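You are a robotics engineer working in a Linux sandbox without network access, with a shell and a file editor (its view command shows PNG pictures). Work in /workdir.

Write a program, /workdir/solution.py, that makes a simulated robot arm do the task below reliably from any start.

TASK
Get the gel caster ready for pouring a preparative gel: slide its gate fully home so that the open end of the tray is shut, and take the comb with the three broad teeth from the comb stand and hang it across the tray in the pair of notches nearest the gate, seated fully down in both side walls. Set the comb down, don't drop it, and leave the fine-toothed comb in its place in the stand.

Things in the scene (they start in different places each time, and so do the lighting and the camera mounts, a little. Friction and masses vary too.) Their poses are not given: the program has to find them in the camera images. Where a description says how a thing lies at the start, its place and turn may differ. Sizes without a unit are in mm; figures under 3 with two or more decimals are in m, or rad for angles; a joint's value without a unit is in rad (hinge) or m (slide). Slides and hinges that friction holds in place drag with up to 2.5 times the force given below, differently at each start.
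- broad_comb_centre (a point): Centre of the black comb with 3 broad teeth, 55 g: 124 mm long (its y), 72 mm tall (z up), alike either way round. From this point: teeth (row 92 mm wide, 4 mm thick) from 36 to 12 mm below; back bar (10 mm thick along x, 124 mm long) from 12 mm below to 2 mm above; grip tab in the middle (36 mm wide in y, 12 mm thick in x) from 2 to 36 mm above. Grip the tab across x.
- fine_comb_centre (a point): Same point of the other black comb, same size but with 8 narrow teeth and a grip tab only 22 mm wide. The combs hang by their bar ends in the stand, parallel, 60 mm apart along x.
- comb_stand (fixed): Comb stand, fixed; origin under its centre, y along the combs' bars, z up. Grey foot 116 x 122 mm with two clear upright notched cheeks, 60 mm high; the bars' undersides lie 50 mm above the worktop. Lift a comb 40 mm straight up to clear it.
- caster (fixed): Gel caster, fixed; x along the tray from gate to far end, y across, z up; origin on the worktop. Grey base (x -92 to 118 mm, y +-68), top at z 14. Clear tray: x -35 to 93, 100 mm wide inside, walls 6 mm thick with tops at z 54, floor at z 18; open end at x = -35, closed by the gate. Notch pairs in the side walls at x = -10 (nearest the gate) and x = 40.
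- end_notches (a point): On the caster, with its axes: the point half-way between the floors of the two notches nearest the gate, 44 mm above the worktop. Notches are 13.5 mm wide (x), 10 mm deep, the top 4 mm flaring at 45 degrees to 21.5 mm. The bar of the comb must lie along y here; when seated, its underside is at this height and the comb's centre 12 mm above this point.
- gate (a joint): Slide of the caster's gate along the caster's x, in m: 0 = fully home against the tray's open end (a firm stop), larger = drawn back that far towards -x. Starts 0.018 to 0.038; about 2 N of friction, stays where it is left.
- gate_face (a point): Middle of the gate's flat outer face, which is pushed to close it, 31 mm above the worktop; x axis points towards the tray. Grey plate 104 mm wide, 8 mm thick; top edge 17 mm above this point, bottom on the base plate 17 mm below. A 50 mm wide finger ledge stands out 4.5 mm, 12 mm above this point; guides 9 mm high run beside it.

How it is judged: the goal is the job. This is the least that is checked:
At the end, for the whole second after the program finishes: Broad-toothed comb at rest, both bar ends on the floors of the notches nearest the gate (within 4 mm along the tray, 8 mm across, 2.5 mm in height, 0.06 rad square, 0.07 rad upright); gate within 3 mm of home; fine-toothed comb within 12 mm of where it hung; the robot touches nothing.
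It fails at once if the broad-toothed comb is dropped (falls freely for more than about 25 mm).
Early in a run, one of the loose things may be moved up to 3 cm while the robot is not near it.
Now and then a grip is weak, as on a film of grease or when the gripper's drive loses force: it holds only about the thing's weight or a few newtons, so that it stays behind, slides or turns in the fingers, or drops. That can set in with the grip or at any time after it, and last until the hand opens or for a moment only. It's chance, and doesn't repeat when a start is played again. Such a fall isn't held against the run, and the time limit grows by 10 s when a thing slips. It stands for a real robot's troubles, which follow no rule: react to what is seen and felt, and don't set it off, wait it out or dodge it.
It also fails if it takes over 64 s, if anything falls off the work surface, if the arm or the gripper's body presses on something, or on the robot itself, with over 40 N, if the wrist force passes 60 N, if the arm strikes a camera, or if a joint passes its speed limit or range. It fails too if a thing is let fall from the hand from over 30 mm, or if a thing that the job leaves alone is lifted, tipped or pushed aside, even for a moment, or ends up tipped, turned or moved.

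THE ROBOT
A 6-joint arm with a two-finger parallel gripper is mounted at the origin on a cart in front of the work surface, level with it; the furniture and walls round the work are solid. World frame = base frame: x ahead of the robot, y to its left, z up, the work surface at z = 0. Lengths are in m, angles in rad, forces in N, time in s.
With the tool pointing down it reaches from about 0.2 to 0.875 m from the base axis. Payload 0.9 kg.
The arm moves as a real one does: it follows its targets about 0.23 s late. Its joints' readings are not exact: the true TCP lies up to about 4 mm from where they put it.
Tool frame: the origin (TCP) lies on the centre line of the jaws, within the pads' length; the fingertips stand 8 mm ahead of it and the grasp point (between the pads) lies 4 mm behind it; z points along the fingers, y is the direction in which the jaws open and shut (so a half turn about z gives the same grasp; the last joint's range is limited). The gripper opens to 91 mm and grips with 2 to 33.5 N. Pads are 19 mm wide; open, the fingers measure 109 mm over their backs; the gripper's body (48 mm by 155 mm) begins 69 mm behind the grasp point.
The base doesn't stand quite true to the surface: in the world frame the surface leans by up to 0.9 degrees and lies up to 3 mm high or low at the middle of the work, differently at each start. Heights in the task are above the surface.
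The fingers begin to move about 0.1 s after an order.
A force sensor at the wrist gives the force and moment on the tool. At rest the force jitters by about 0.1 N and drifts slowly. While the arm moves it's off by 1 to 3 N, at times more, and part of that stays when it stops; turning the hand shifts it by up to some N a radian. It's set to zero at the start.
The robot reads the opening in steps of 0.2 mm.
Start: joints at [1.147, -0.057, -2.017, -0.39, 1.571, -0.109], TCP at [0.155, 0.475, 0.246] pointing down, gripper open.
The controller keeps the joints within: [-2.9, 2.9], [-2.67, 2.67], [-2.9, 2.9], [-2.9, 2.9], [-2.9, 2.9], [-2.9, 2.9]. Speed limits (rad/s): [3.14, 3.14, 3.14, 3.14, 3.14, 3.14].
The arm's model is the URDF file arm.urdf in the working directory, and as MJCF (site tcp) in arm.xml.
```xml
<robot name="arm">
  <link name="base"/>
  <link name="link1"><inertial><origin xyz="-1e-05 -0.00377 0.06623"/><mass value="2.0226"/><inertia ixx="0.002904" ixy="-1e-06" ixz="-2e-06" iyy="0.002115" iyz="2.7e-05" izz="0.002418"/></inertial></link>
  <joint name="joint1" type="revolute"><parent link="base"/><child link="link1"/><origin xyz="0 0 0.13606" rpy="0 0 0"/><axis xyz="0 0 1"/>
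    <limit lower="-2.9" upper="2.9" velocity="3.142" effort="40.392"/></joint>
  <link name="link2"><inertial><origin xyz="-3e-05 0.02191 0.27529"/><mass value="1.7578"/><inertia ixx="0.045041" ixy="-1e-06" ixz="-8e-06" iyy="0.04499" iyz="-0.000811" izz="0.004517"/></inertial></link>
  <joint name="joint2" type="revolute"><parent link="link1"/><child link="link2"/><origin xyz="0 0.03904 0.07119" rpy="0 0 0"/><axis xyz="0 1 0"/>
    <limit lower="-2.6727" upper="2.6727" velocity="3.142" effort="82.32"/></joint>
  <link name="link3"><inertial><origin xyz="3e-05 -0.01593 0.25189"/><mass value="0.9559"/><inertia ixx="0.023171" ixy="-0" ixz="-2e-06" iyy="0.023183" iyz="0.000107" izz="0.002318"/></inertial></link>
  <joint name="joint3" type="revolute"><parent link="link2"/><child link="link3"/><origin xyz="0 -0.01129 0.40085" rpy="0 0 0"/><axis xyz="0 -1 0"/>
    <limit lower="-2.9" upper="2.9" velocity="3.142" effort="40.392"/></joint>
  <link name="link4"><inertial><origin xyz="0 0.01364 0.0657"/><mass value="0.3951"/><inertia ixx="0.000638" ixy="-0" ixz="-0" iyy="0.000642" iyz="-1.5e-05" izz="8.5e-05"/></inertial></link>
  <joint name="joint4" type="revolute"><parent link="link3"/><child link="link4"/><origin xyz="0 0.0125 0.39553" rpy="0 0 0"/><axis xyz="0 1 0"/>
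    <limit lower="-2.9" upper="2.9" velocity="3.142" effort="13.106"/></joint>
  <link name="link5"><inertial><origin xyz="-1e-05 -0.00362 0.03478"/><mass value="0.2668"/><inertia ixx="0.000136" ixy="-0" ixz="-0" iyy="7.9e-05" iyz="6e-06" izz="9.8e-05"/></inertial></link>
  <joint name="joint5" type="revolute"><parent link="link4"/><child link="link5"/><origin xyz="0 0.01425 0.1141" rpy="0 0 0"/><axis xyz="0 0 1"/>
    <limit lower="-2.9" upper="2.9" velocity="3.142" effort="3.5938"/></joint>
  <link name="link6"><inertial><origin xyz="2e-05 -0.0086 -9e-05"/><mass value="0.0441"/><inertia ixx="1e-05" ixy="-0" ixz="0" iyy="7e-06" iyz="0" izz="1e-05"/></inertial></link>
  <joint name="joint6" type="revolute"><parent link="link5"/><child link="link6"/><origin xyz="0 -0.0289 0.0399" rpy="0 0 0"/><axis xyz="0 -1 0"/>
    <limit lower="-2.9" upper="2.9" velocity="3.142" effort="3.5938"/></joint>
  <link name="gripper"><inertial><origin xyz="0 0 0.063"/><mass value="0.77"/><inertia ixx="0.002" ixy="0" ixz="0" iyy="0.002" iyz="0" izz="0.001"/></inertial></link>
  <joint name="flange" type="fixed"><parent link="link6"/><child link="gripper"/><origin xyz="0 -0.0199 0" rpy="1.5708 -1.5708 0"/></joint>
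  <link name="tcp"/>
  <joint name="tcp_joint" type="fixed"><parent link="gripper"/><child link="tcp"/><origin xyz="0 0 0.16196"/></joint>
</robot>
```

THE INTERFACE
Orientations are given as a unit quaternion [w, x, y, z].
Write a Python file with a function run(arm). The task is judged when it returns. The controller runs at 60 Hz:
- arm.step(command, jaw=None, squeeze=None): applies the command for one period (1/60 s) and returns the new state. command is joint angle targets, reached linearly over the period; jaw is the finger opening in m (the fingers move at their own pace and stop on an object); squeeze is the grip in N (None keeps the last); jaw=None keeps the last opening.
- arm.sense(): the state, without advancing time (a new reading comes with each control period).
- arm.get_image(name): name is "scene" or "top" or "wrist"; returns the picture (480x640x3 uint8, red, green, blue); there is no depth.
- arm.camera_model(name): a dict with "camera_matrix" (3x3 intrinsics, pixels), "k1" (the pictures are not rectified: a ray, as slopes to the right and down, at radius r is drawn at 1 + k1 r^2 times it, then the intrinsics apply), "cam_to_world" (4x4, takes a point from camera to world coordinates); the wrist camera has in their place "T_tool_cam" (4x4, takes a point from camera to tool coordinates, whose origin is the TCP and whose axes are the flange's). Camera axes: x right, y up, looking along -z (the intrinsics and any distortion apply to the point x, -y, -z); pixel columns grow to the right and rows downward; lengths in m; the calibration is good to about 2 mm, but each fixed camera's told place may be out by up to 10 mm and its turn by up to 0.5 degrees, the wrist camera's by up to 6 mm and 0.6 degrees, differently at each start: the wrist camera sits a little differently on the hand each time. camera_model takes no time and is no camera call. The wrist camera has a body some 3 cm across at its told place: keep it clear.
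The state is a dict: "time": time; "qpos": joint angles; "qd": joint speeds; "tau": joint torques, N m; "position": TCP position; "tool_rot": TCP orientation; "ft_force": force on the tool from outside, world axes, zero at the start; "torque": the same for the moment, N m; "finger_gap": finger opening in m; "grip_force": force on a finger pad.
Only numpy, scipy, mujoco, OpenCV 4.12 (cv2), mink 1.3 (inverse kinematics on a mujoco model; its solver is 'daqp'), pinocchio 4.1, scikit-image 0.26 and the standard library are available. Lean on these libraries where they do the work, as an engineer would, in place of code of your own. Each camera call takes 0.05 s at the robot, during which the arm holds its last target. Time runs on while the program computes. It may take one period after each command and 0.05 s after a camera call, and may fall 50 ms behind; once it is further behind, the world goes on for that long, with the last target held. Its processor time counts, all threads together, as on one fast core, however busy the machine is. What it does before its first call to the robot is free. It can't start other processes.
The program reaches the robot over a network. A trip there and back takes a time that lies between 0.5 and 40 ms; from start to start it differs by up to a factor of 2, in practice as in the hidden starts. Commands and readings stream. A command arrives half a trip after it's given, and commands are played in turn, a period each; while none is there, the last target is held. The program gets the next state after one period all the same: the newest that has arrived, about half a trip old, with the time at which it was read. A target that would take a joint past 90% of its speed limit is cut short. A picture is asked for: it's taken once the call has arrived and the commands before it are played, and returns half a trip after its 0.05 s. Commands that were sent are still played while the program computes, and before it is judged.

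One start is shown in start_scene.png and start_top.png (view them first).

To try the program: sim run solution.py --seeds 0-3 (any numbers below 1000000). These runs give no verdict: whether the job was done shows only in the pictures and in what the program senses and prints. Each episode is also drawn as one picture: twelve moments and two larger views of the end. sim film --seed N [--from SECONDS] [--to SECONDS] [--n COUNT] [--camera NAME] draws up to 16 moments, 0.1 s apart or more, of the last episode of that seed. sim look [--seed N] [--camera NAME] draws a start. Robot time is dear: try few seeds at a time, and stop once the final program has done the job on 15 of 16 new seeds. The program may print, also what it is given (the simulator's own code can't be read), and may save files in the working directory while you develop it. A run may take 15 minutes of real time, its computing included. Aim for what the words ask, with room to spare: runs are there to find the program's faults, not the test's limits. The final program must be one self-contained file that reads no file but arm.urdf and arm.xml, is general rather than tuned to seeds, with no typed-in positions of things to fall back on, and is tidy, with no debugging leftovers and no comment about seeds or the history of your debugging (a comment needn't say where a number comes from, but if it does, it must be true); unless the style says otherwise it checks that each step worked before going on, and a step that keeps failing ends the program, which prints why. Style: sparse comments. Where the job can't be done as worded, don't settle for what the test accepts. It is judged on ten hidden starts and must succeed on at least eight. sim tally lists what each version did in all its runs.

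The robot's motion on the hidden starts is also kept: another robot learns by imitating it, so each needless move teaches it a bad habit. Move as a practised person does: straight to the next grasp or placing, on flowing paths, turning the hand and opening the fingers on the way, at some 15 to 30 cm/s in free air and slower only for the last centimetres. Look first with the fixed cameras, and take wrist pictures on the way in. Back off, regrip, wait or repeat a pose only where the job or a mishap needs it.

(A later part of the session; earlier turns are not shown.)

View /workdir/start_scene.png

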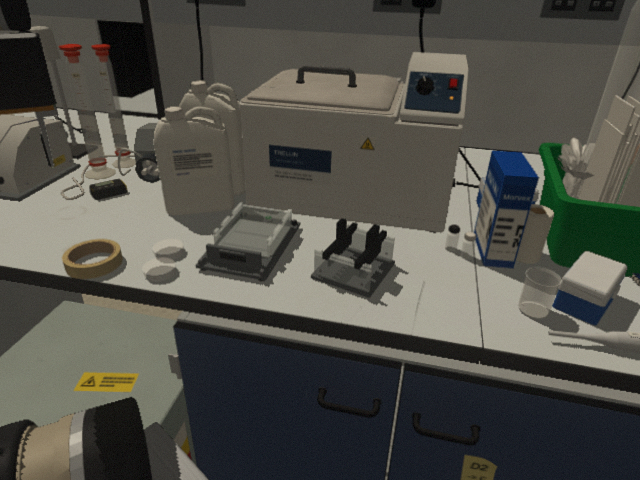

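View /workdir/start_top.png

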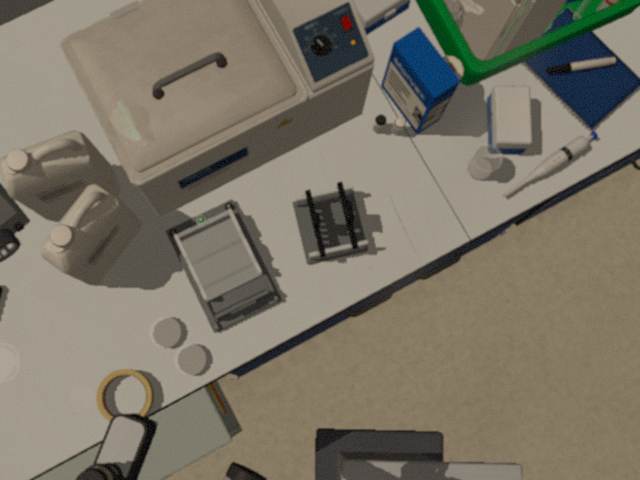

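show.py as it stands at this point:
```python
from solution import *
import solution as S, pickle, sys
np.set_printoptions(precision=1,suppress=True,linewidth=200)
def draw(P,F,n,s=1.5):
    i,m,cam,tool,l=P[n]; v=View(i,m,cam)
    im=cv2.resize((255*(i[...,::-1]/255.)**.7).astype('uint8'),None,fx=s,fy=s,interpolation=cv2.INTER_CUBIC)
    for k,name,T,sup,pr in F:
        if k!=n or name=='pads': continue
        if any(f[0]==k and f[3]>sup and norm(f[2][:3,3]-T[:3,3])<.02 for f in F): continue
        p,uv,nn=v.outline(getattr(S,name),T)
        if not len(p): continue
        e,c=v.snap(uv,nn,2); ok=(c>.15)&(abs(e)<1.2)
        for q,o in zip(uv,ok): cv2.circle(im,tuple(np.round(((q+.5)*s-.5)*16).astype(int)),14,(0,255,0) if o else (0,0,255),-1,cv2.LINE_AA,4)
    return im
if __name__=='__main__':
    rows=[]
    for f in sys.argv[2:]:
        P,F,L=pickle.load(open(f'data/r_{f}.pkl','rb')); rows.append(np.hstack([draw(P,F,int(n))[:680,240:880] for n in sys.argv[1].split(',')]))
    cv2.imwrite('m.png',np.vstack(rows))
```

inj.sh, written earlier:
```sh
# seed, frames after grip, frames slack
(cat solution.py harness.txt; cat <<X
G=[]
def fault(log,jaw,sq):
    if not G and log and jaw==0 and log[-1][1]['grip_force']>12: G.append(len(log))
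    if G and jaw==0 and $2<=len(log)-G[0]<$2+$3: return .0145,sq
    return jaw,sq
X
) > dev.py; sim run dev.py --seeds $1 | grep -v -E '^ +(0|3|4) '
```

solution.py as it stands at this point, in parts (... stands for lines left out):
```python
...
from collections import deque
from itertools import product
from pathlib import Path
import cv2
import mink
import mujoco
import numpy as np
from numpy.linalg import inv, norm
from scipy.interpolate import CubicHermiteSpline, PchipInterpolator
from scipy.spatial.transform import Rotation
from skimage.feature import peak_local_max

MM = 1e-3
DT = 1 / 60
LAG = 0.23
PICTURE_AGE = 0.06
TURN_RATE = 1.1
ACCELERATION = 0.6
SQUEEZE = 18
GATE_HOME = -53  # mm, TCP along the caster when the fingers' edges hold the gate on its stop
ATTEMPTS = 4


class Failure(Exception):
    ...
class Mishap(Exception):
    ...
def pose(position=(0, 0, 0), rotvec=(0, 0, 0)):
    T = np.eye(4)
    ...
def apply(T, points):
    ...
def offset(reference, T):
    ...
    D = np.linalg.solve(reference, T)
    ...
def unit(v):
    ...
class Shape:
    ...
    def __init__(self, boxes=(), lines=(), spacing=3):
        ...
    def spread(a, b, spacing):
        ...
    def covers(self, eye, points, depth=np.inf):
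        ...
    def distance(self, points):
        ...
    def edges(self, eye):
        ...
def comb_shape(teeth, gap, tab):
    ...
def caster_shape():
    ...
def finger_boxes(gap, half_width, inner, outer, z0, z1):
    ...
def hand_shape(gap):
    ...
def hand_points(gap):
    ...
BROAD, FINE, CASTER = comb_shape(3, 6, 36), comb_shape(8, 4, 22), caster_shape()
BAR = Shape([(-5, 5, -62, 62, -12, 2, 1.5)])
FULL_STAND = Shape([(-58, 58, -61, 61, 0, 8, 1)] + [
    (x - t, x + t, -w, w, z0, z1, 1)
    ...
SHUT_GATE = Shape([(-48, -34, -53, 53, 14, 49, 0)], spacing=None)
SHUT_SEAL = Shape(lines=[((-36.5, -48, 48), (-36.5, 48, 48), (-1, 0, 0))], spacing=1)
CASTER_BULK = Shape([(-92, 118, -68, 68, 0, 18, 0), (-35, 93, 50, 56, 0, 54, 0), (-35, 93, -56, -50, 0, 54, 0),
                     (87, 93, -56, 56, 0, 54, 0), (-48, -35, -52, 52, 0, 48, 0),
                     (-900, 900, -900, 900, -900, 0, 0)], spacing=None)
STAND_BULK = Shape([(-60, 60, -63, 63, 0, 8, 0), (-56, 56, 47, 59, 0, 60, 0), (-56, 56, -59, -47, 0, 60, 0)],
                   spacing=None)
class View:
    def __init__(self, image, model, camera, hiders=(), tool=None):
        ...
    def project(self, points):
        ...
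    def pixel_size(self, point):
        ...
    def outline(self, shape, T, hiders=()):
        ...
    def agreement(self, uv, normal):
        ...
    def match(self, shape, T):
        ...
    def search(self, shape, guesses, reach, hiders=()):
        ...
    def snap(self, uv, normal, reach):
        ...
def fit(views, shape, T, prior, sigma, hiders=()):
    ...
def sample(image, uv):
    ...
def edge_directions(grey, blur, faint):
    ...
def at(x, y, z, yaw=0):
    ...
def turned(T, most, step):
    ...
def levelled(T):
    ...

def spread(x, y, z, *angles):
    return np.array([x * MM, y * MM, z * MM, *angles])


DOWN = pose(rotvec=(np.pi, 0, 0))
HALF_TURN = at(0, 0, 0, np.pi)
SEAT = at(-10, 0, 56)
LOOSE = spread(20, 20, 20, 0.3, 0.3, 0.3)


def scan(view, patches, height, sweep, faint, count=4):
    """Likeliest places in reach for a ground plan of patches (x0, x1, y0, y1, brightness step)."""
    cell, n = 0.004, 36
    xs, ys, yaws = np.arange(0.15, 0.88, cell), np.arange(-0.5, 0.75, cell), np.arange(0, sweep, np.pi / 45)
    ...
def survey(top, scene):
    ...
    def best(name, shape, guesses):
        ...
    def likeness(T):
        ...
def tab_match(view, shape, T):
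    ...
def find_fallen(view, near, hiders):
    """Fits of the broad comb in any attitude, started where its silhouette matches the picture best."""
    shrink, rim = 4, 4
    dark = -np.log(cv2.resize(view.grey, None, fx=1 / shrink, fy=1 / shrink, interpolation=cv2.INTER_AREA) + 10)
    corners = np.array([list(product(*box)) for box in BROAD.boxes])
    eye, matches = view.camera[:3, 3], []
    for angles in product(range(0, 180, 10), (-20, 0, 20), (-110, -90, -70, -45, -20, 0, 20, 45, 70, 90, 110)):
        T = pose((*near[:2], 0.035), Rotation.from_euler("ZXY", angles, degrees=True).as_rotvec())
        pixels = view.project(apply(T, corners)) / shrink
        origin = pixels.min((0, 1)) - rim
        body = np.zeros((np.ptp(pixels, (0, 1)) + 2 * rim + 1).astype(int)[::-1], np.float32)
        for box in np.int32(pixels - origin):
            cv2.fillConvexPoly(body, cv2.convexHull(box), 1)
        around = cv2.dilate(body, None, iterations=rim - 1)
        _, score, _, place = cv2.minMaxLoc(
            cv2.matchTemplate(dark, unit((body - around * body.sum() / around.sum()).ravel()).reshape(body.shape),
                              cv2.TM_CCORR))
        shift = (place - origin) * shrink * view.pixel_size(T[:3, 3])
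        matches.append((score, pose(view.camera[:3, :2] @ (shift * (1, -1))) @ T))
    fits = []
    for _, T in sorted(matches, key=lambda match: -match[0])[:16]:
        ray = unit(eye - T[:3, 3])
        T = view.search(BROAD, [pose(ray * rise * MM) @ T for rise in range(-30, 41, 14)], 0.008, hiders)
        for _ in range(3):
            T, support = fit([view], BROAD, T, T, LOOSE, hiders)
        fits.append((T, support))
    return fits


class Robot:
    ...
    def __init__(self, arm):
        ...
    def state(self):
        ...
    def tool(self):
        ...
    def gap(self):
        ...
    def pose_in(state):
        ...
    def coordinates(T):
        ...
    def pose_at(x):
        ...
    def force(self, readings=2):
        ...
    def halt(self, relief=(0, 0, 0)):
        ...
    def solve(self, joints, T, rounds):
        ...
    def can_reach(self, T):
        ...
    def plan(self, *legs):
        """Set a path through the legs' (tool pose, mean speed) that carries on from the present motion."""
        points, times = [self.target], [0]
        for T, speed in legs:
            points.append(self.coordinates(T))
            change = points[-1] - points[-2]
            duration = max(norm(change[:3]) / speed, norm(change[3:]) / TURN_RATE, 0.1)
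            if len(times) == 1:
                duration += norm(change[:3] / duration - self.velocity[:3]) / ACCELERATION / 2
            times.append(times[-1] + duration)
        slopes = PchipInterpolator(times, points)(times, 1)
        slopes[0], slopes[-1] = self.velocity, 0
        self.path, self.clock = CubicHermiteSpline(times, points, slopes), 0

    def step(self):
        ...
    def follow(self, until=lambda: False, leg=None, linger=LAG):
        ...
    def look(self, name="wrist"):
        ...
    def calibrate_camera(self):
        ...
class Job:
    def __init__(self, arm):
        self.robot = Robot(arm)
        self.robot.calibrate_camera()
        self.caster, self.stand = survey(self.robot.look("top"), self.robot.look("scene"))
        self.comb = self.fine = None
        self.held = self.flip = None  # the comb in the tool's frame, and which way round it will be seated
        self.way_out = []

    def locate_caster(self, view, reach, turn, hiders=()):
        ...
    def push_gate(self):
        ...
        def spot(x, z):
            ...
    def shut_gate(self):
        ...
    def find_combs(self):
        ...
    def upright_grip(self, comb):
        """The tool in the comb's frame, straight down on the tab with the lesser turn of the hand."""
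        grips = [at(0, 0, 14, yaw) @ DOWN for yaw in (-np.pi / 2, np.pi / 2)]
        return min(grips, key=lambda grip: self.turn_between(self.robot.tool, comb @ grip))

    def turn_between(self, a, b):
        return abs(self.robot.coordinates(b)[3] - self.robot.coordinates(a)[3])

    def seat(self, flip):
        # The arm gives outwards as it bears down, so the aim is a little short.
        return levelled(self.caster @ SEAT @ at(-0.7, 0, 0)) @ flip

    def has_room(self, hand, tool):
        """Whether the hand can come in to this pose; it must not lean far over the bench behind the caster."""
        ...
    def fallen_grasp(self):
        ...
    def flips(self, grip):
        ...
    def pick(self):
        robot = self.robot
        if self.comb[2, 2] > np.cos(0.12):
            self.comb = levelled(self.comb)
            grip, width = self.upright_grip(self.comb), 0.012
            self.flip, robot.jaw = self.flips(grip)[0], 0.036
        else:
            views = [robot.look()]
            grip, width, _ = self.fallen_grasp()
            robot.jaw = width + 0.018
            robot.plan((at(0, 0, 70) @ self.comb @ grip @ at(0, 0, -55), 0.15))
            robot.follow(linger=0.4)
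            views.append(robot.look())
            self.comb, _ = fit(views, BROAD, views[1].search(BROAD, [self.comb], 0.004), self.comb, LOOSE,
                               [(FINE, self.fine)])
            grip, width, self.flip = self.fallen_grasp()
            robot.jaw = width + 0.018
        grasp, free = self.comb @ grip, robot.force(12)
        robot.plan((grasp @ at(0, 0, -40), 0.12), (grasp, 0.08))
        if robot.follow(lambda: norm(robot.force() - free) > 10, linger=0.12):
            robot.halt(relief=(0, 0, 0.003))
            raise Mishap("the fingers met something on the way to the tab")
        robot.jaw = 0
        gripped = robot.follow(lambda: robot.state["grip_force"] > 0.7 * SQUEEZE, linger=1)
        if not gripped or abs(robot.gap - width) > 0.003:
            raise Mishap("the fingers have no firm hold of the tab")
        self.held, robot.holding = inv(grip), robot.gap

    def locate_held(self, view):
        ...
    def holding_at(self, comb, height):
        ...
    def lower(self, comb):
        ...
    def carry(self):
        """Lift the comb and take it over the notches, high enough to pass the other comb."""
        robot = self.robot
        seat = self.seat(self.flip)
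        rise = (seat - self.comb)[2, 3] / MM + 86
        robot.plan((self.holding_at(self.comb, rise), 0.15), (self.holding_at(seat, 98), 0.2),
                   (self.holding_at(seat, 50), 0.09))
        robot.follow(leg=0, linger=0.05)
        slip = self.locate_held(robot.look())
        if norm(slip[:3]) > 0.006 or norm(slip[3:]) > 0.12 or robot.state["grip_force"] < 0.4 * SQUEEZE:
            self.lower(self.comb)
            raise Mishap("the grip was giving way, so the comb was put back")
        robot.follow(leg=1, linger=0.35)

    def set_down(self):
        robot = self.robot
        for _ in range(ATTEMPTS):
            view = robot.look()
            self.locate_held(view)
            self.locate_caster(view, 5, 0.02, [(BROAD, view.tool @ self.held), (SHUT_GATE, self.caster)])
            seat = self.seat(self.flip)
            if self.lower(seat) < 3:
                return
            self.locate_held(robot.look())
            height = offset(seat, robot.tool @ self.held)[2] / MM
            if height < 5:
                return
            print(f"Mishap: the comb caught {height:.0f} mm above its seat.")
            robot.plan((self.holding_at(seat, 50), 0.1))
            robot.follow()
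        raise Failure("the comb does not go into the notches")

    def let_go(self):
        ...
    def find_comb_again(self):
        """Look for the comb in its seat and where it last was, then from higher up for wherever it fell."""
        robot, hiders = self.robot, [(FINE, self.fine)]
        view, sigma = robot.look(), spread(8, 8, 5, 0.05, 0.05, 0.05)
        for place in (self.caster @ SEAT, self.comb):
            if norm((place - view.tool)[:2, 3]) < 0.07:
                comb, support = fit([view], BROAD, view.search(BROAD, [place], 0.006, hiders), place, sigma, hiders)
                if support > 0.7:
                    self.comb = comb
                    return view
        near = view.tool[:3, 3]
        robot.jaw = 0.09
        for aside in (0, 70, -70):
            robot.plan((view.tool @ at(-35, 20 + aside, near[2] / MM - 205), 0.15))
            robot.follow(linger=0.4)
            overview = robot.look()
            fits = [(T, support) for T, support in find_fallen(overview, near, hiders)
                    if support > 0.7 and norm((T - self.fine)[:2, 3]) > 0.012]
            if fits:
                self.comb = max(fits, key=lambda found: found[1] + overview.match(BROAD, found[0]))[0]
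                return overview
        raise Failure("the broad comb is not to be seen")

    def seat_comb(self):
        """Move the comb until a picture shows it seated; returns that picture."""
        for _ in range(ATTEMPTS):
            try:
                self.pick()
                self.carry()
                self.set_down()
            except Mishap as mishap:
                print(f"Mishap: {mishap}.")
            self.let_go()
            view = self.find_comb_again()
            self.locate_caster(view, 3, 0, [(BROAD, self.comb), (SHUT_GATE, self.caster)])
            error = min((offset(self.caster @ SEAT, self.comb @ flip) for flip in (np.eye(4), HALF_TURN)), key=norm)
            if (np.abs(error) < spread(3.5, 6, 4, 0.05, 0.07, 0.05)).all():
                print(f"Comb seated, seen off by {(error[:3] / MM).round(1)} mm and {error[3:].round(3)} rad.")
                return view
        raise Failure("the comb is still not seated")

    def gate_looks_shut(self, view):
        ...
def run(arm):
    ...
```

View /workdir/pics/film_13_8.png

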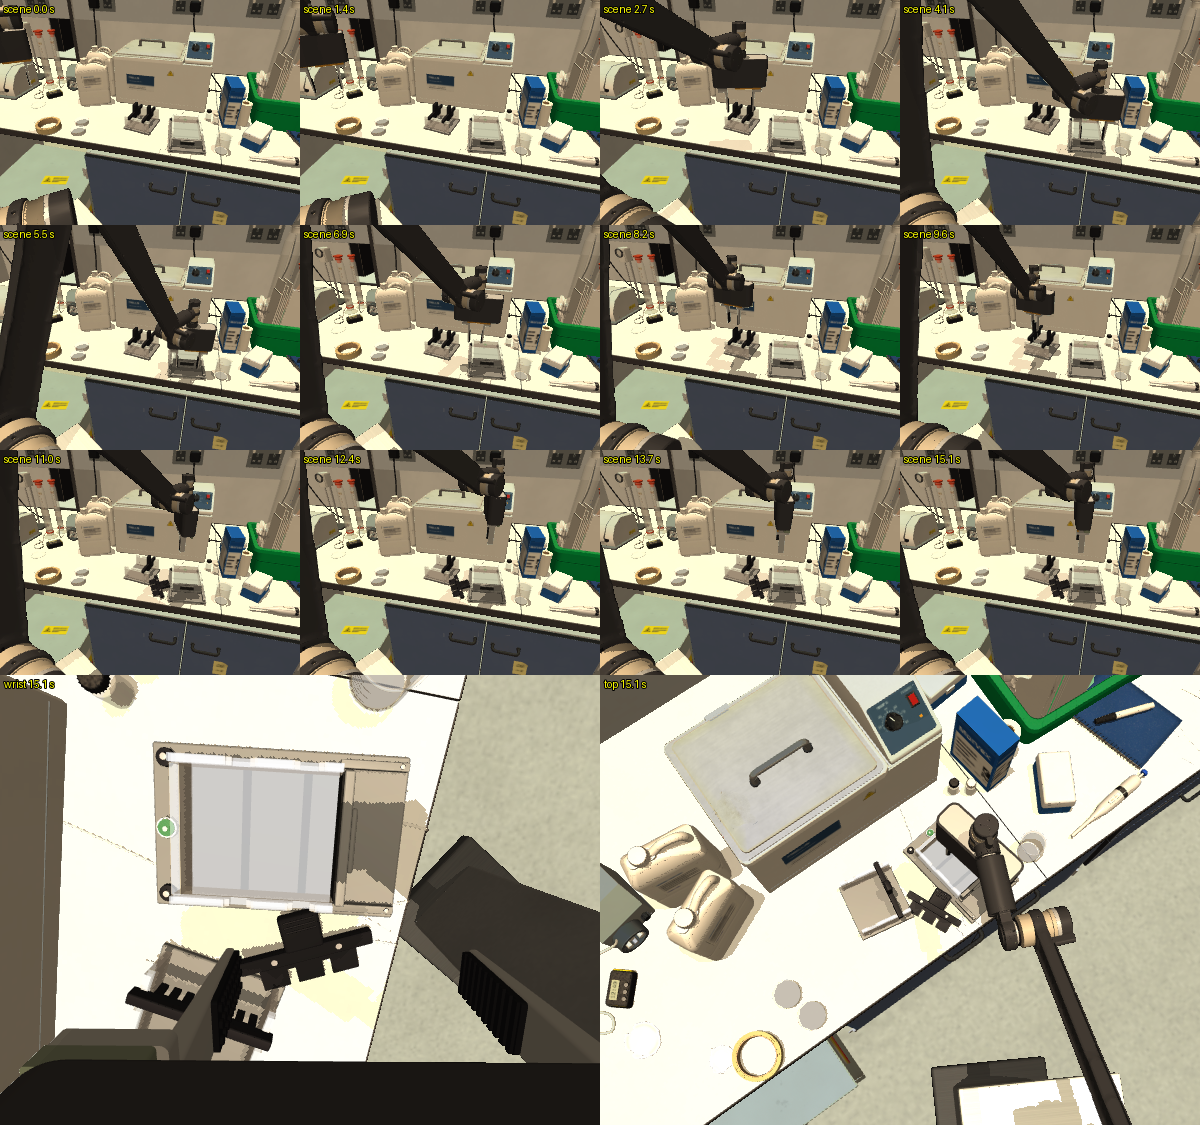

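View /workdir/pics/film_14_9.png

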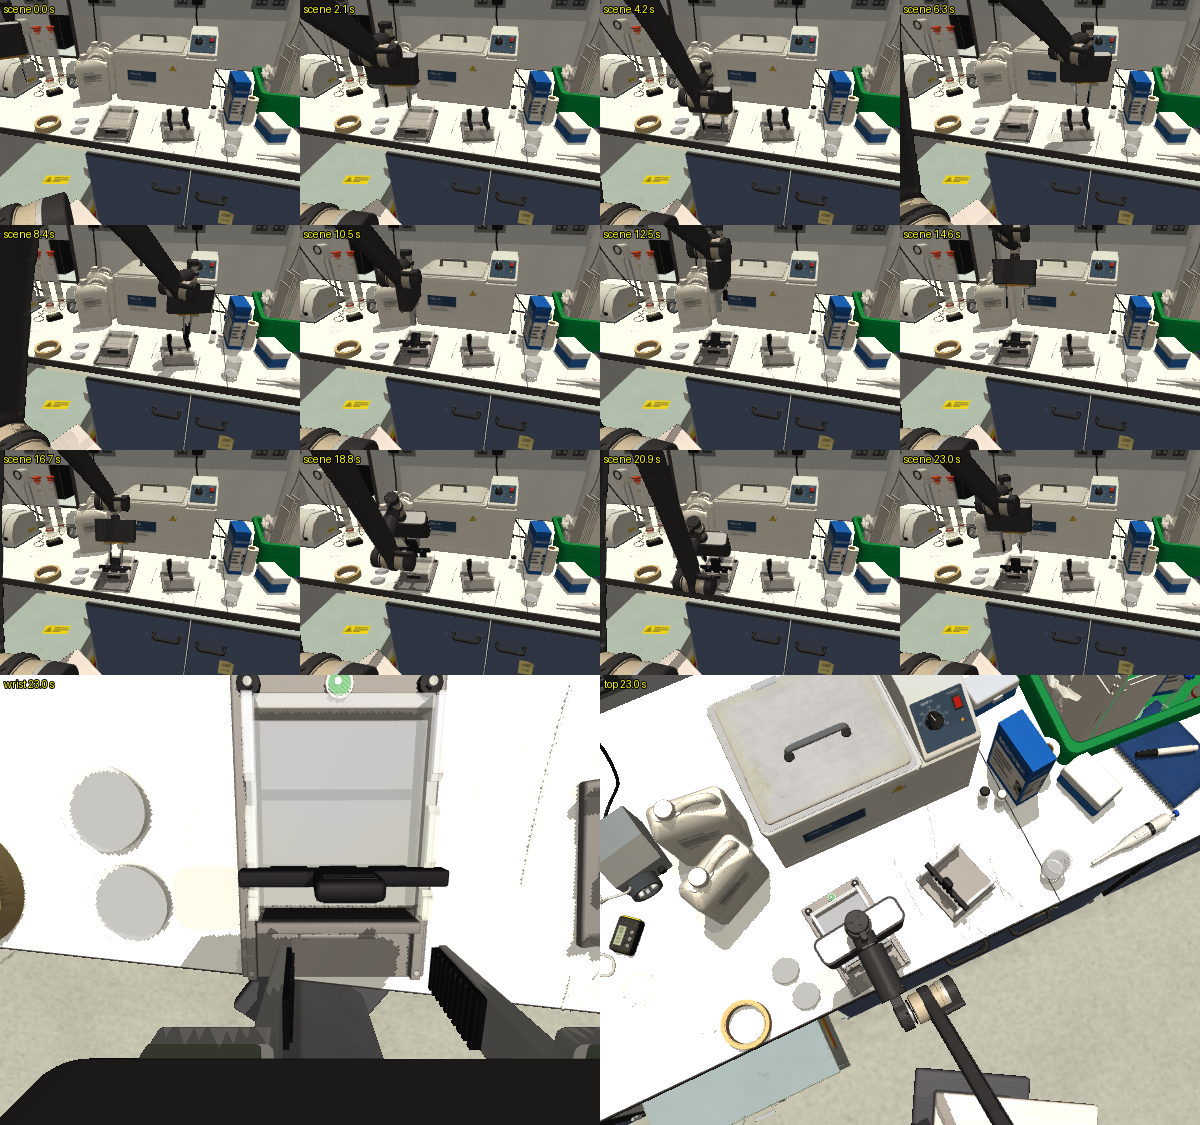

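```bash
cd /workdir; cat > sp.py <<'E'
from show import *
np.set_printoptions(precision=2)
for f in sys.argv[1:]:
    P,F,L=pickle.load(open(f'data/r_{f}.pkl','rb'))
    qd=np.abs([l[1]['qd'] for l in L]); c=np.abs(np.diff([l[0] for l in L],axis=0))*60; t=np.array([l[1]['time'] for l in L])
    print(qd.max(0),t[qd.argmax(0)],c.max(0),t[c.argmax(0)])
    p=np.array([l[1]['position'] for l in L]); T=np.arange(0,t[-1],.15); v=norm(np.diff([np.interp(T,t,p[:,k]) for k in range(3)]),axis=0)/.15
    print(' '.join('%d'%(x*100) for x in v))
E
python sp.py 88749881 88699634 88652701 88653429
```

```text
[0.58 0.83 1.15 2.65 0.33 1.65] [ 1.66 21.07 18.08 21.27 11.97 13.9 ] [0.6  1.17 1.28 3.34 0.3  1.72] [ 1.43 20.87 17.83 20.95 13.4  13.67]
0 0 0 0 0 2 9 16 21 25 27 27 26 22 16 11 10 8 11 12 10 8 5 6 6 5 4 2 1 0 1 6 15 16 11 15 20 25 27 28 25 19 11 6 5 6 9 9 9 8 3 0 0 0 7 15 15 10 4 9 17 24 27 29 28 21 13 4 9 9 4 1 6 9 9 3 0 6 12 11 2 0 0 0 0 0 0 0 1 3 3 4 5 4 4 3 2 0 0 0 0 1 6 10 12 12 10 10 8 4 1 0 0 7 14 15 12 6 4 2 2 3 4 2 6 9 8 9 9 8 5 3 2 0 0 0 1 6 9 6 6 6 6
[0.63 0.47 0.34 0.53 0.26 1.9 ] [ 1.93  5.49  6.19  5.51 12.73 13.32] [0.64 0.61 1.   0.75 0.14 1.97] [ 1.66  5.28  4.91  5.29  4.91 12.98]
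0 0 0 0 0 0 3 11 16 21 25 27 28 28 27 25 20 15 10 9 7 10 12 11 9 5 5 6 6 4 2 1 0 0 3 9 17 15 15 22 26 24 13 7 5 6 9 9 9 6 2 0 0 1 9 15 14 9 3 0 1 0 7 11 8 2 0 1 8 12 13 12 10 10 8 3 1 0 0 4 13 15 12 6 3 9 14 17 19 16 12 6 4 10 6 6 8 8 7 5 3 2 1 1 0 0 0 0 1 8 11 13 10
[0.58 0.46 0.27 0.53 0.25 1.28] [1.75 5.12 5.85 5.12 8.61 9.21] [0.59 0.68 1.04 0.74 0.08 1.31] [1.52 4.53 4.53 4.92 4.53 8.84]
0 0 0 0 0 0 4 11 18 23 26 27 27 26 22 16 11 10 8 10 12 11 9 5 6 6 6 4 2 1 0 1 6 14 17 13 18 24 26 23 12 6 4 7 9 9 10 6 2 0 0 1 9 15 14 9 3 6 13 17 20 18 14 8 4 10 8 8 9 8 6 4 2 1 0 0 1 8 11 13 8
[0.7  0.44 0.26 0.52 0.21 1.29] [ 2.16  6.1   1.59  6.1   6.85 10.17] [0.71 0.58 0.94 0.73 0.08 1.33] [1.94 5.88 5.52 5.9  5.52 9.8 ]
0 0 0 0 0 0 3 9 14 18 22 25 27 29 29 29 28 27 25 21 17 12 8 8 8 10 12 10 9 5 6 6 5 4 2 1 0 0 3 9 17 15 14 21 26 26 17 7 5 5 8 8 9 8 3 1 0 0 6 14 15 10 4 5 11 14 17 17 16 12 5 4 11 8 9 9 8 6 4 2 1 0 0 0 3 9 12 11
```

```bash
cd /workdir; python - <<'E'
s=open('solution.py').read()
s=s.replace("norm(change[3:]) / TURN_RATE","norm(change[3:] / TURN_RATES)").replace("TURN_RATE = 1.1","TURN_RATES = np.array([1.2, 0.55, 0.55])")
a=s.index("    def seat(self"); b=s.index("    def pick(")
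s=s[:a]+'''    def on_caster(self, rest):
        # The arm gives outwards as it bears down, so the aim is a little short.
        return levelled(self.caster @ SEAT) @ at(-0.7, 0, 0) @ rest

    def has_room(self, hand, tool):
        """Whether the hand can come in to this pose without touching the fixtures or the fine comb."""
        things = (CASTER_BULK, self.caster, 0.002), (STAND_BULK, self.stand, 0.002), (FINE, self.fine, 0.006)
        return all(shape.distance(apply(inv(where) @ tool @ at(0, 0, -back), hand)) > margin
                   for back, (shape, where, margin) in product((0, 15, 40), things))

    def fallen_grasp(self):
        """A grip across the tab's faces or edges, swung so that the hand has room both here and at the notches.

        Failing one that sets the comb upright, it is left leaning in the notches for a second grasp.
        """
        robot, options = self.robot, []
        hands = {width: hand_points(width + 0.018) for width in (0.012, 0.036)}
        rests = [(rest @ flip, penalty) for rest, penalty in ((np.eye(4), 0), (LEANING, 30)) for flip in FLIPS]
        for quarter, swing, (rest, penalty) in product(range(4), np.radians(range(-90, 91, 6)), rests):
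            aim = at(0, 0, 0, quarter * np.pi / 2) @ DOWN @ pose(rotvec=(0, swing, 0))
            here, there = self.comb @ aim, self.on_caster(rest) @ aim
            lean = np.degrees(np.arccos(min(1, -here[2, 2], -there[2, 2])))
            # Leaning far out over the bench could put the wrist into whatever stands behind the caster.
            outwards = max(-tool[:3, 2] @ self.caster[:3, 0] for tool in (here, there))
            if lean < 52 and outwards < 0.42:
                width = 0.012 if quarter % 2 else 0.036
                turn = self.turn_between(robot.tool, here) + self.turn_between(here, there)
                options += [(penalty + lean + 3 * (turn + back) + height + width / MM,
                             at(0, 0, height) @ aim @ at(0, 0, -back), width, rest)
                            for height, back in product((18, 25), (0, 2, 4, 6, 8))]
        for _, grip, width, rest in sorted(options, key=lambda option: option[0]):
            tools = self.comb @ grip, self.on_caster(rest) @ grip
            if all(self.has_room(hands[width], tool) for tool in tools) and all(map(robot.can_reach, tools)):
                return grip, width, rest
        raise Failure("the comb lies where the hand has no safe grasp on its tab")

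'''+s[b:]
s=s.replace("            self.flip, robot.jaw = self.flips(grip)[0], 0.036\n","            self.rest = min(FLIPS, key=lambda flip: self.turn_between(self.comb @ grip, self.on_caster(flip) @ grip))\n            robot.jaw = 0.036\n")
s=s.replace("self.seat(self.flip)","self.on_caster(self.rest)").replace("self.flip","self.rest").replace("and which way round it will be seated","and its goal in the seat's")
s=s.replace("for flip in (np.eye(4), HALF_TURN)","for flip in FLIPS")
s=s.replace("SEAT = at(-10, 0, 56)\n","FLIPS = np.eye(4), HALF_TURN\nSEAT = at(-10, 0, 56)\nLEANING = pose((0.004, 0, 0), (0, 0.9, 0))\n")
s=s.replace('''        robot.plan((self.holding_at(self.comb, rise), 0.15), (self.holding_at(seat, 98), 0.2),
                   (self.holding_at(seat, 50), 0.09))
        robot.follow(leg=0, linger=0.05)
''','''        raised, arrived = self.holding_at(self.comb, rise), self.holding_at(seat, 98)
        bend = robot.pose_at(0.92 * robot.coordinates(raised) + 0.08 * robot.coordinates(arrived))
        robot.plan((at(0, 0, -35) @ raised, 0.14), (bend, 0.17), (arrived, 0.2), (self.holding_at(seat, 50), 0.09))
        robot.follow(leg=0, linger=0.2)
''').replace("robot.follow(leg=1, linger=0.35)","robot.follow(leg=2, linger=0.35)")
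s=s.replace('''        near = view.tool[:3, 3]
        robot.jaw = 0.09
        for aside in (0, 70, -70):
            robot.plan((view.tool @ at(-35, 20 + aside, near[2] / MM - 205), 0.15))
''','''        robot.jaw = 0.09
        for place in (view.tool, (self.stand + self.caster) / 2, self.caster, self.stand):
            near = place[:2, 3]
            robot.plan((robot.pose_at([*near, 0.205, robot.target[3], 0, 0]) @ at(-45, 20, 0), 0.15))
''').replace("(*near[:2], 0.035)","(*near, 0.035)")
open('solution.py','w').write(s)
E
sh inj.sh 8 75 12; sh inj.sh 10 30 5;  sh inj.sh 11 90 12; sh inj.sh 12 42 12
```

```text
seed 8: ran (46.98 s, 4.79 s of it while the program computed)
  peaks (forces smoothed over 0.04 s; joint_speed as a share of its limit): {'wrist_N': 20.85, 'joint_speed': 0.41}
  printed:
    Gate on its stop, -0.3 mm from where the camera put the stop.
    5 9.77 BROAD [-0.2 -0.1 -0.1  0.4  0.8 -0.5] 0.93
    Mishap: the comb slipped out of the fingers.
    6 12.03 BROAD [ 0.5 -5.1  0.3 -0.5 -3.8 -0.9] 0.49
    7 12.97 CASTER [-0.1  0.3 -1.2  2.5  2.5 -0.5] 0.93
    comb in caster [ 53.05  150.932  46.327] tab dir [-0.145  0.199  0.969] bar [-0.892  0.397 -0.215]
    grasp 0.012 [ 0.  0. 25.] [-0.     0.309 -0.951] [-0.138 -0.066 -0.988]
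    9 15.13 BROAD [-1.  -0.1  2.  -3.7 10.6 -3.8] 0.55
    comb in caster [ 52.386 150.432  48.418] tab dir [-0.144  0.21   0.967] bar [-0.89   0.4   -0.219]
    grasp 0.012 [ 0. -0. 31.] [-0.  0. -1.] [ 0.144 -0.21  -0.967]
    Mishap: the fingers have no firm hold of the tab.
    10 19.1 BROAD [-0.3 -1.3 -0.1 -0.5 -4.4 24.7] 0.41
    12 21.76 CASTER [ 0.3 -1.2  0.7 -2.2  1.4 -0.2] 0.67
    comb in caster [-152.986   12.711   52.504] tab dir [-0.141 -0.022  0.99 ] bar [-0.986  0.096 -0.138]
    grasp 0.012 [ 0.  0. 18.] [-0.     0.105 -0.995] [ 0.037  0.032 -0.999]
    14 24.09 BROAD [ -3.3  -0.4   1.1  -4.7  41.4 -14.4] 0.26
    comb in caster [-153.074    9.367   53.486] tab dir [-0.142  0.019  0.99 ] bar [-0.984  0.11  -0.143]
    grasp 0.012 [ 0.  0. 18.] [-0.     0.105 -0.995] [ 0.038 -0.008 -0.999]
    Mishap: the fingers have no firm hold of the tab.
    15 27.77 BROAD [  2.5   0.   -2.2 -15.5  -3.6  12. ] 0.24
    17 31.28 CASTER [ 0.2 -0.4 -0.2 -0.8  1.5 -0.4] 0.63
    comb in caster [-110.504  -54.524   30.163] tab dir [-0.299  0.423  0.855] bar [-0.954 -0.126 -0.271]
    grasp 0.012 [ 0.  0. 18.] [-0.     0.309 -0.951] [-0.011 -0.442 -0.897]
    19 33.42 BROAD [  0.6   4.1  -4.   43.1 -71.  -10. ] 0.56
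    comb in caster [-113.201  -56.224   25.358] tab dir [-0.257  0.363  0.895] bar [-0.966 -0.1   -0.237]
    grasp 0.012 [ 0.  0. 18.] [-0.     0.208 -0.978] [ 0.051 -0.376 -0.925]
    Mishap: the fingers have no firm hold of the tab.
    20 37.55 BROAD [ -3.    5.   -0.9   8.7 -58.9 -33.9] 0.39
    Stopped: the broad comb is not to be seen.
    data/r_88832110.pkl
seed 8 drawn, picture: /workdir/pics/film_15_8.png
1 run
seed 10: ran (18.22 s, 0.62 s of it while the program computed)
  peaks (forces smoothed over 0.04 s; joint_speed as a share of its limit): {'wrist_N': 21.13, 'joint_speed': 0.43}
  printed:
    Gate on its stop, -0.4 mm from where the camera put the stop.
    5 8.93 BROAD [-0.5  0.6 -1.3 -1.6  0.3  1.4] 0.41
    5 8.93 BROAD [ 0.1  0.  -0.  -6.5 -0.   1.5] 0.64
    Mishap: the comb slipped out of the fingers.
    6 10.22 BROAD [-2.4 -1.1  0.4 -4.3 -1.2 -3.4] 0.97
    6 10.22 CASTER [ 1.4 -0.6 -0.2  5.3  1.4  1.5] 0.72
    7 12.68 BROAD [ 0.1  0.3 -0.5 -0.2 -0.7 -0.1] 0.93
    8 14.25 BROAD [ 0.2 -0.1 -1.1 -8.3 -0.6  0.1] 0.91
    8 14.25 CASTER [-0.8  0.1 -0.7  1.8  3.8  0.3] 0.7
    9 16.78 BROAD [ 0.5 -0.  -1.1 -8.3 -5.3  7.1] 0.95
    9 16.78 CASTER [ 0.2 -0.1  0.   0.   1.3 -0.8] 0.7
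    Comb seated, seen off by [ 0.3  0.1 -1.1] mm and [-0.008 -0.007  0.008] rad.
    seal [-0.   0.1  0.2  0.4  0.6  0.8  0.8  0.9  0.9  0.9  0.9  0.8  0.8  0.6  0.4 -0.4 -0.8]
    data/r_88851974.pkl
seed 10 drawn, picture: /workdir/pics/film_16_10.png
1 run
seed 11: ran (19.62 s, 2.29 s of it while the program computed)
  peaks (forces smoothed over 0.04 s; joint_speed as a share of its limit): {'wrist_N': 21.05, 'joint_speed': 0.38}
  printed:
    Gate on its stop, -0.1 mm from where the camera put the stop.
    5 8.91 BROAD [ 0.3  0.   0.3  1.7 -1.9 -0.4] 0.92
    Mishap: the comb slipped out of the fingers.
    6 11.03 BROAD [ -3.4  -1.9  -1.6 -13.8   0.7  -4.3] 0.62
    Stopped: the broad comb is not to be seen.
    data/r_88874778.pkl
seed 11 drawn, picture: /workdir/pics/film_17_11.png
1 run
seed 12: ran (33.32 s, 3.23 s of it while the program computed)
  peaks (forces smoothed over 0.04 s; joint_speed as a share of its limit): {'wrist_N': 21.78, 'joint_speed': 0.56}
  printed:
    Gate on its stop, +0.3 mm from where the camera put the stop.
    5 8.0 BROAD [-0.5 -0.6  1.7 -9.4  0.6 -1.9] 0.88
    Mishap: the comb slipped out of the fingers.
    7 10.59 CASTER [ 0.4  1.1 -0.3 -1.7 -1.5  0.4] 0.58
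    comb in caster [ -43.474 -158.014   61.818] tab dir [-0.283  0.419  0.863] bar [-0.931  0.095 -0.351]
    grasp 0.012 [ 0.  0. 18.] [-0.     0.309 -0.951] [-0.019 -0.369 -0.929]
    9 12.62 BROAD [  -0.8    3.     3.6 -124.   -44.2  -12.1] 0.49
    comb in caster [ -47.492 -156.903   64.171] tab dir [-0.406  0.388  0.828] bar [-0.886  0.056 -0.46 ]
    grasp 0.012 [ 0.  0. 18.] [-0.     0.309 -0.951] [ 0.112 -0.352 -0.929]
    Mishap: the fingers have no firm hold of the tab.
    10 16.12 BROAD [ -0.3   3.7   1.1  24.5   0.1 -30.8] 0.49
    12 18.65 CASTER [-0.6 -0.2 -3.1 -0.7  4.8 -5.4] 0.55
    comb in caster [ -29.515 -161.358   68.381] tab dir [0.304 0.307 0.902] bar [-0.938  0.261  0.228]
    grasp 0.012 [ 0.  0. 18.] [-0.    -0.208 -0.978] [-0.103 -0.355 -0.929]
    14 20.48 BROAD [  0.9   0.1  -4.2 -86.2   2.6 -11.1] 0.67
    comb in caster [ -30.713 -161.779   64.324] tab dir [0.223 0.332 0.917] bar [-0.959  0.244  0.145]
    grasp 0.012 [ 0.  0. 18.] [-0.    -0.105 -0.995] [-0.122 -0.355 -0.927]
    Mishap: the fingers have no firm hold of the tab.
    15 24.07 BROAD [ -1.5   2.    3.7 -27.9 -37.    6.8] 0.71
    15 24.07 CASTER [ 1.2  0.5  2.5 -0.4 -1.2  7.1] 0.67
    comb in caster [ -34.351 -161.676   66.056] tab dir [0.193 0.302 0.933] bar [-0.964  0.236  0.123]
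    grasp 0.012 [ 0.  0. 18.] [-0.    -0.105 -0.995] [-0.091 -0.325 -0.941]
    17 25.42 BROAD [  0.4  -2.1  -2.1 -45.5  -7.7  -9.1] 0.5
    comb in caster [ -32.65  -162.39    63.695] tab dir [0.147 0.306 0.941] bar [-0.97   0.23   0.077]
    grasp 0.012 [ 0.  0. 18.] [-0.    -0.105 -0.995] [-0.045 -0.328 -0.943]
    Mishap: the fingers have no firm hold of the tab.
    18 28.89 BROAD [ -0.2   2.1   1.2  -9.6 -12.7  -4.1] 0.61
    20 31.39 CASTER [-1.4 -0.2 -3.5 -3.5  6.1 -2.2] 0.6
    Stopped: the comb is still not seated.
    data/r_88910258.pkl
seed 12 drawn, picture: /workdir/pics/film_18_12.png
1 run
```

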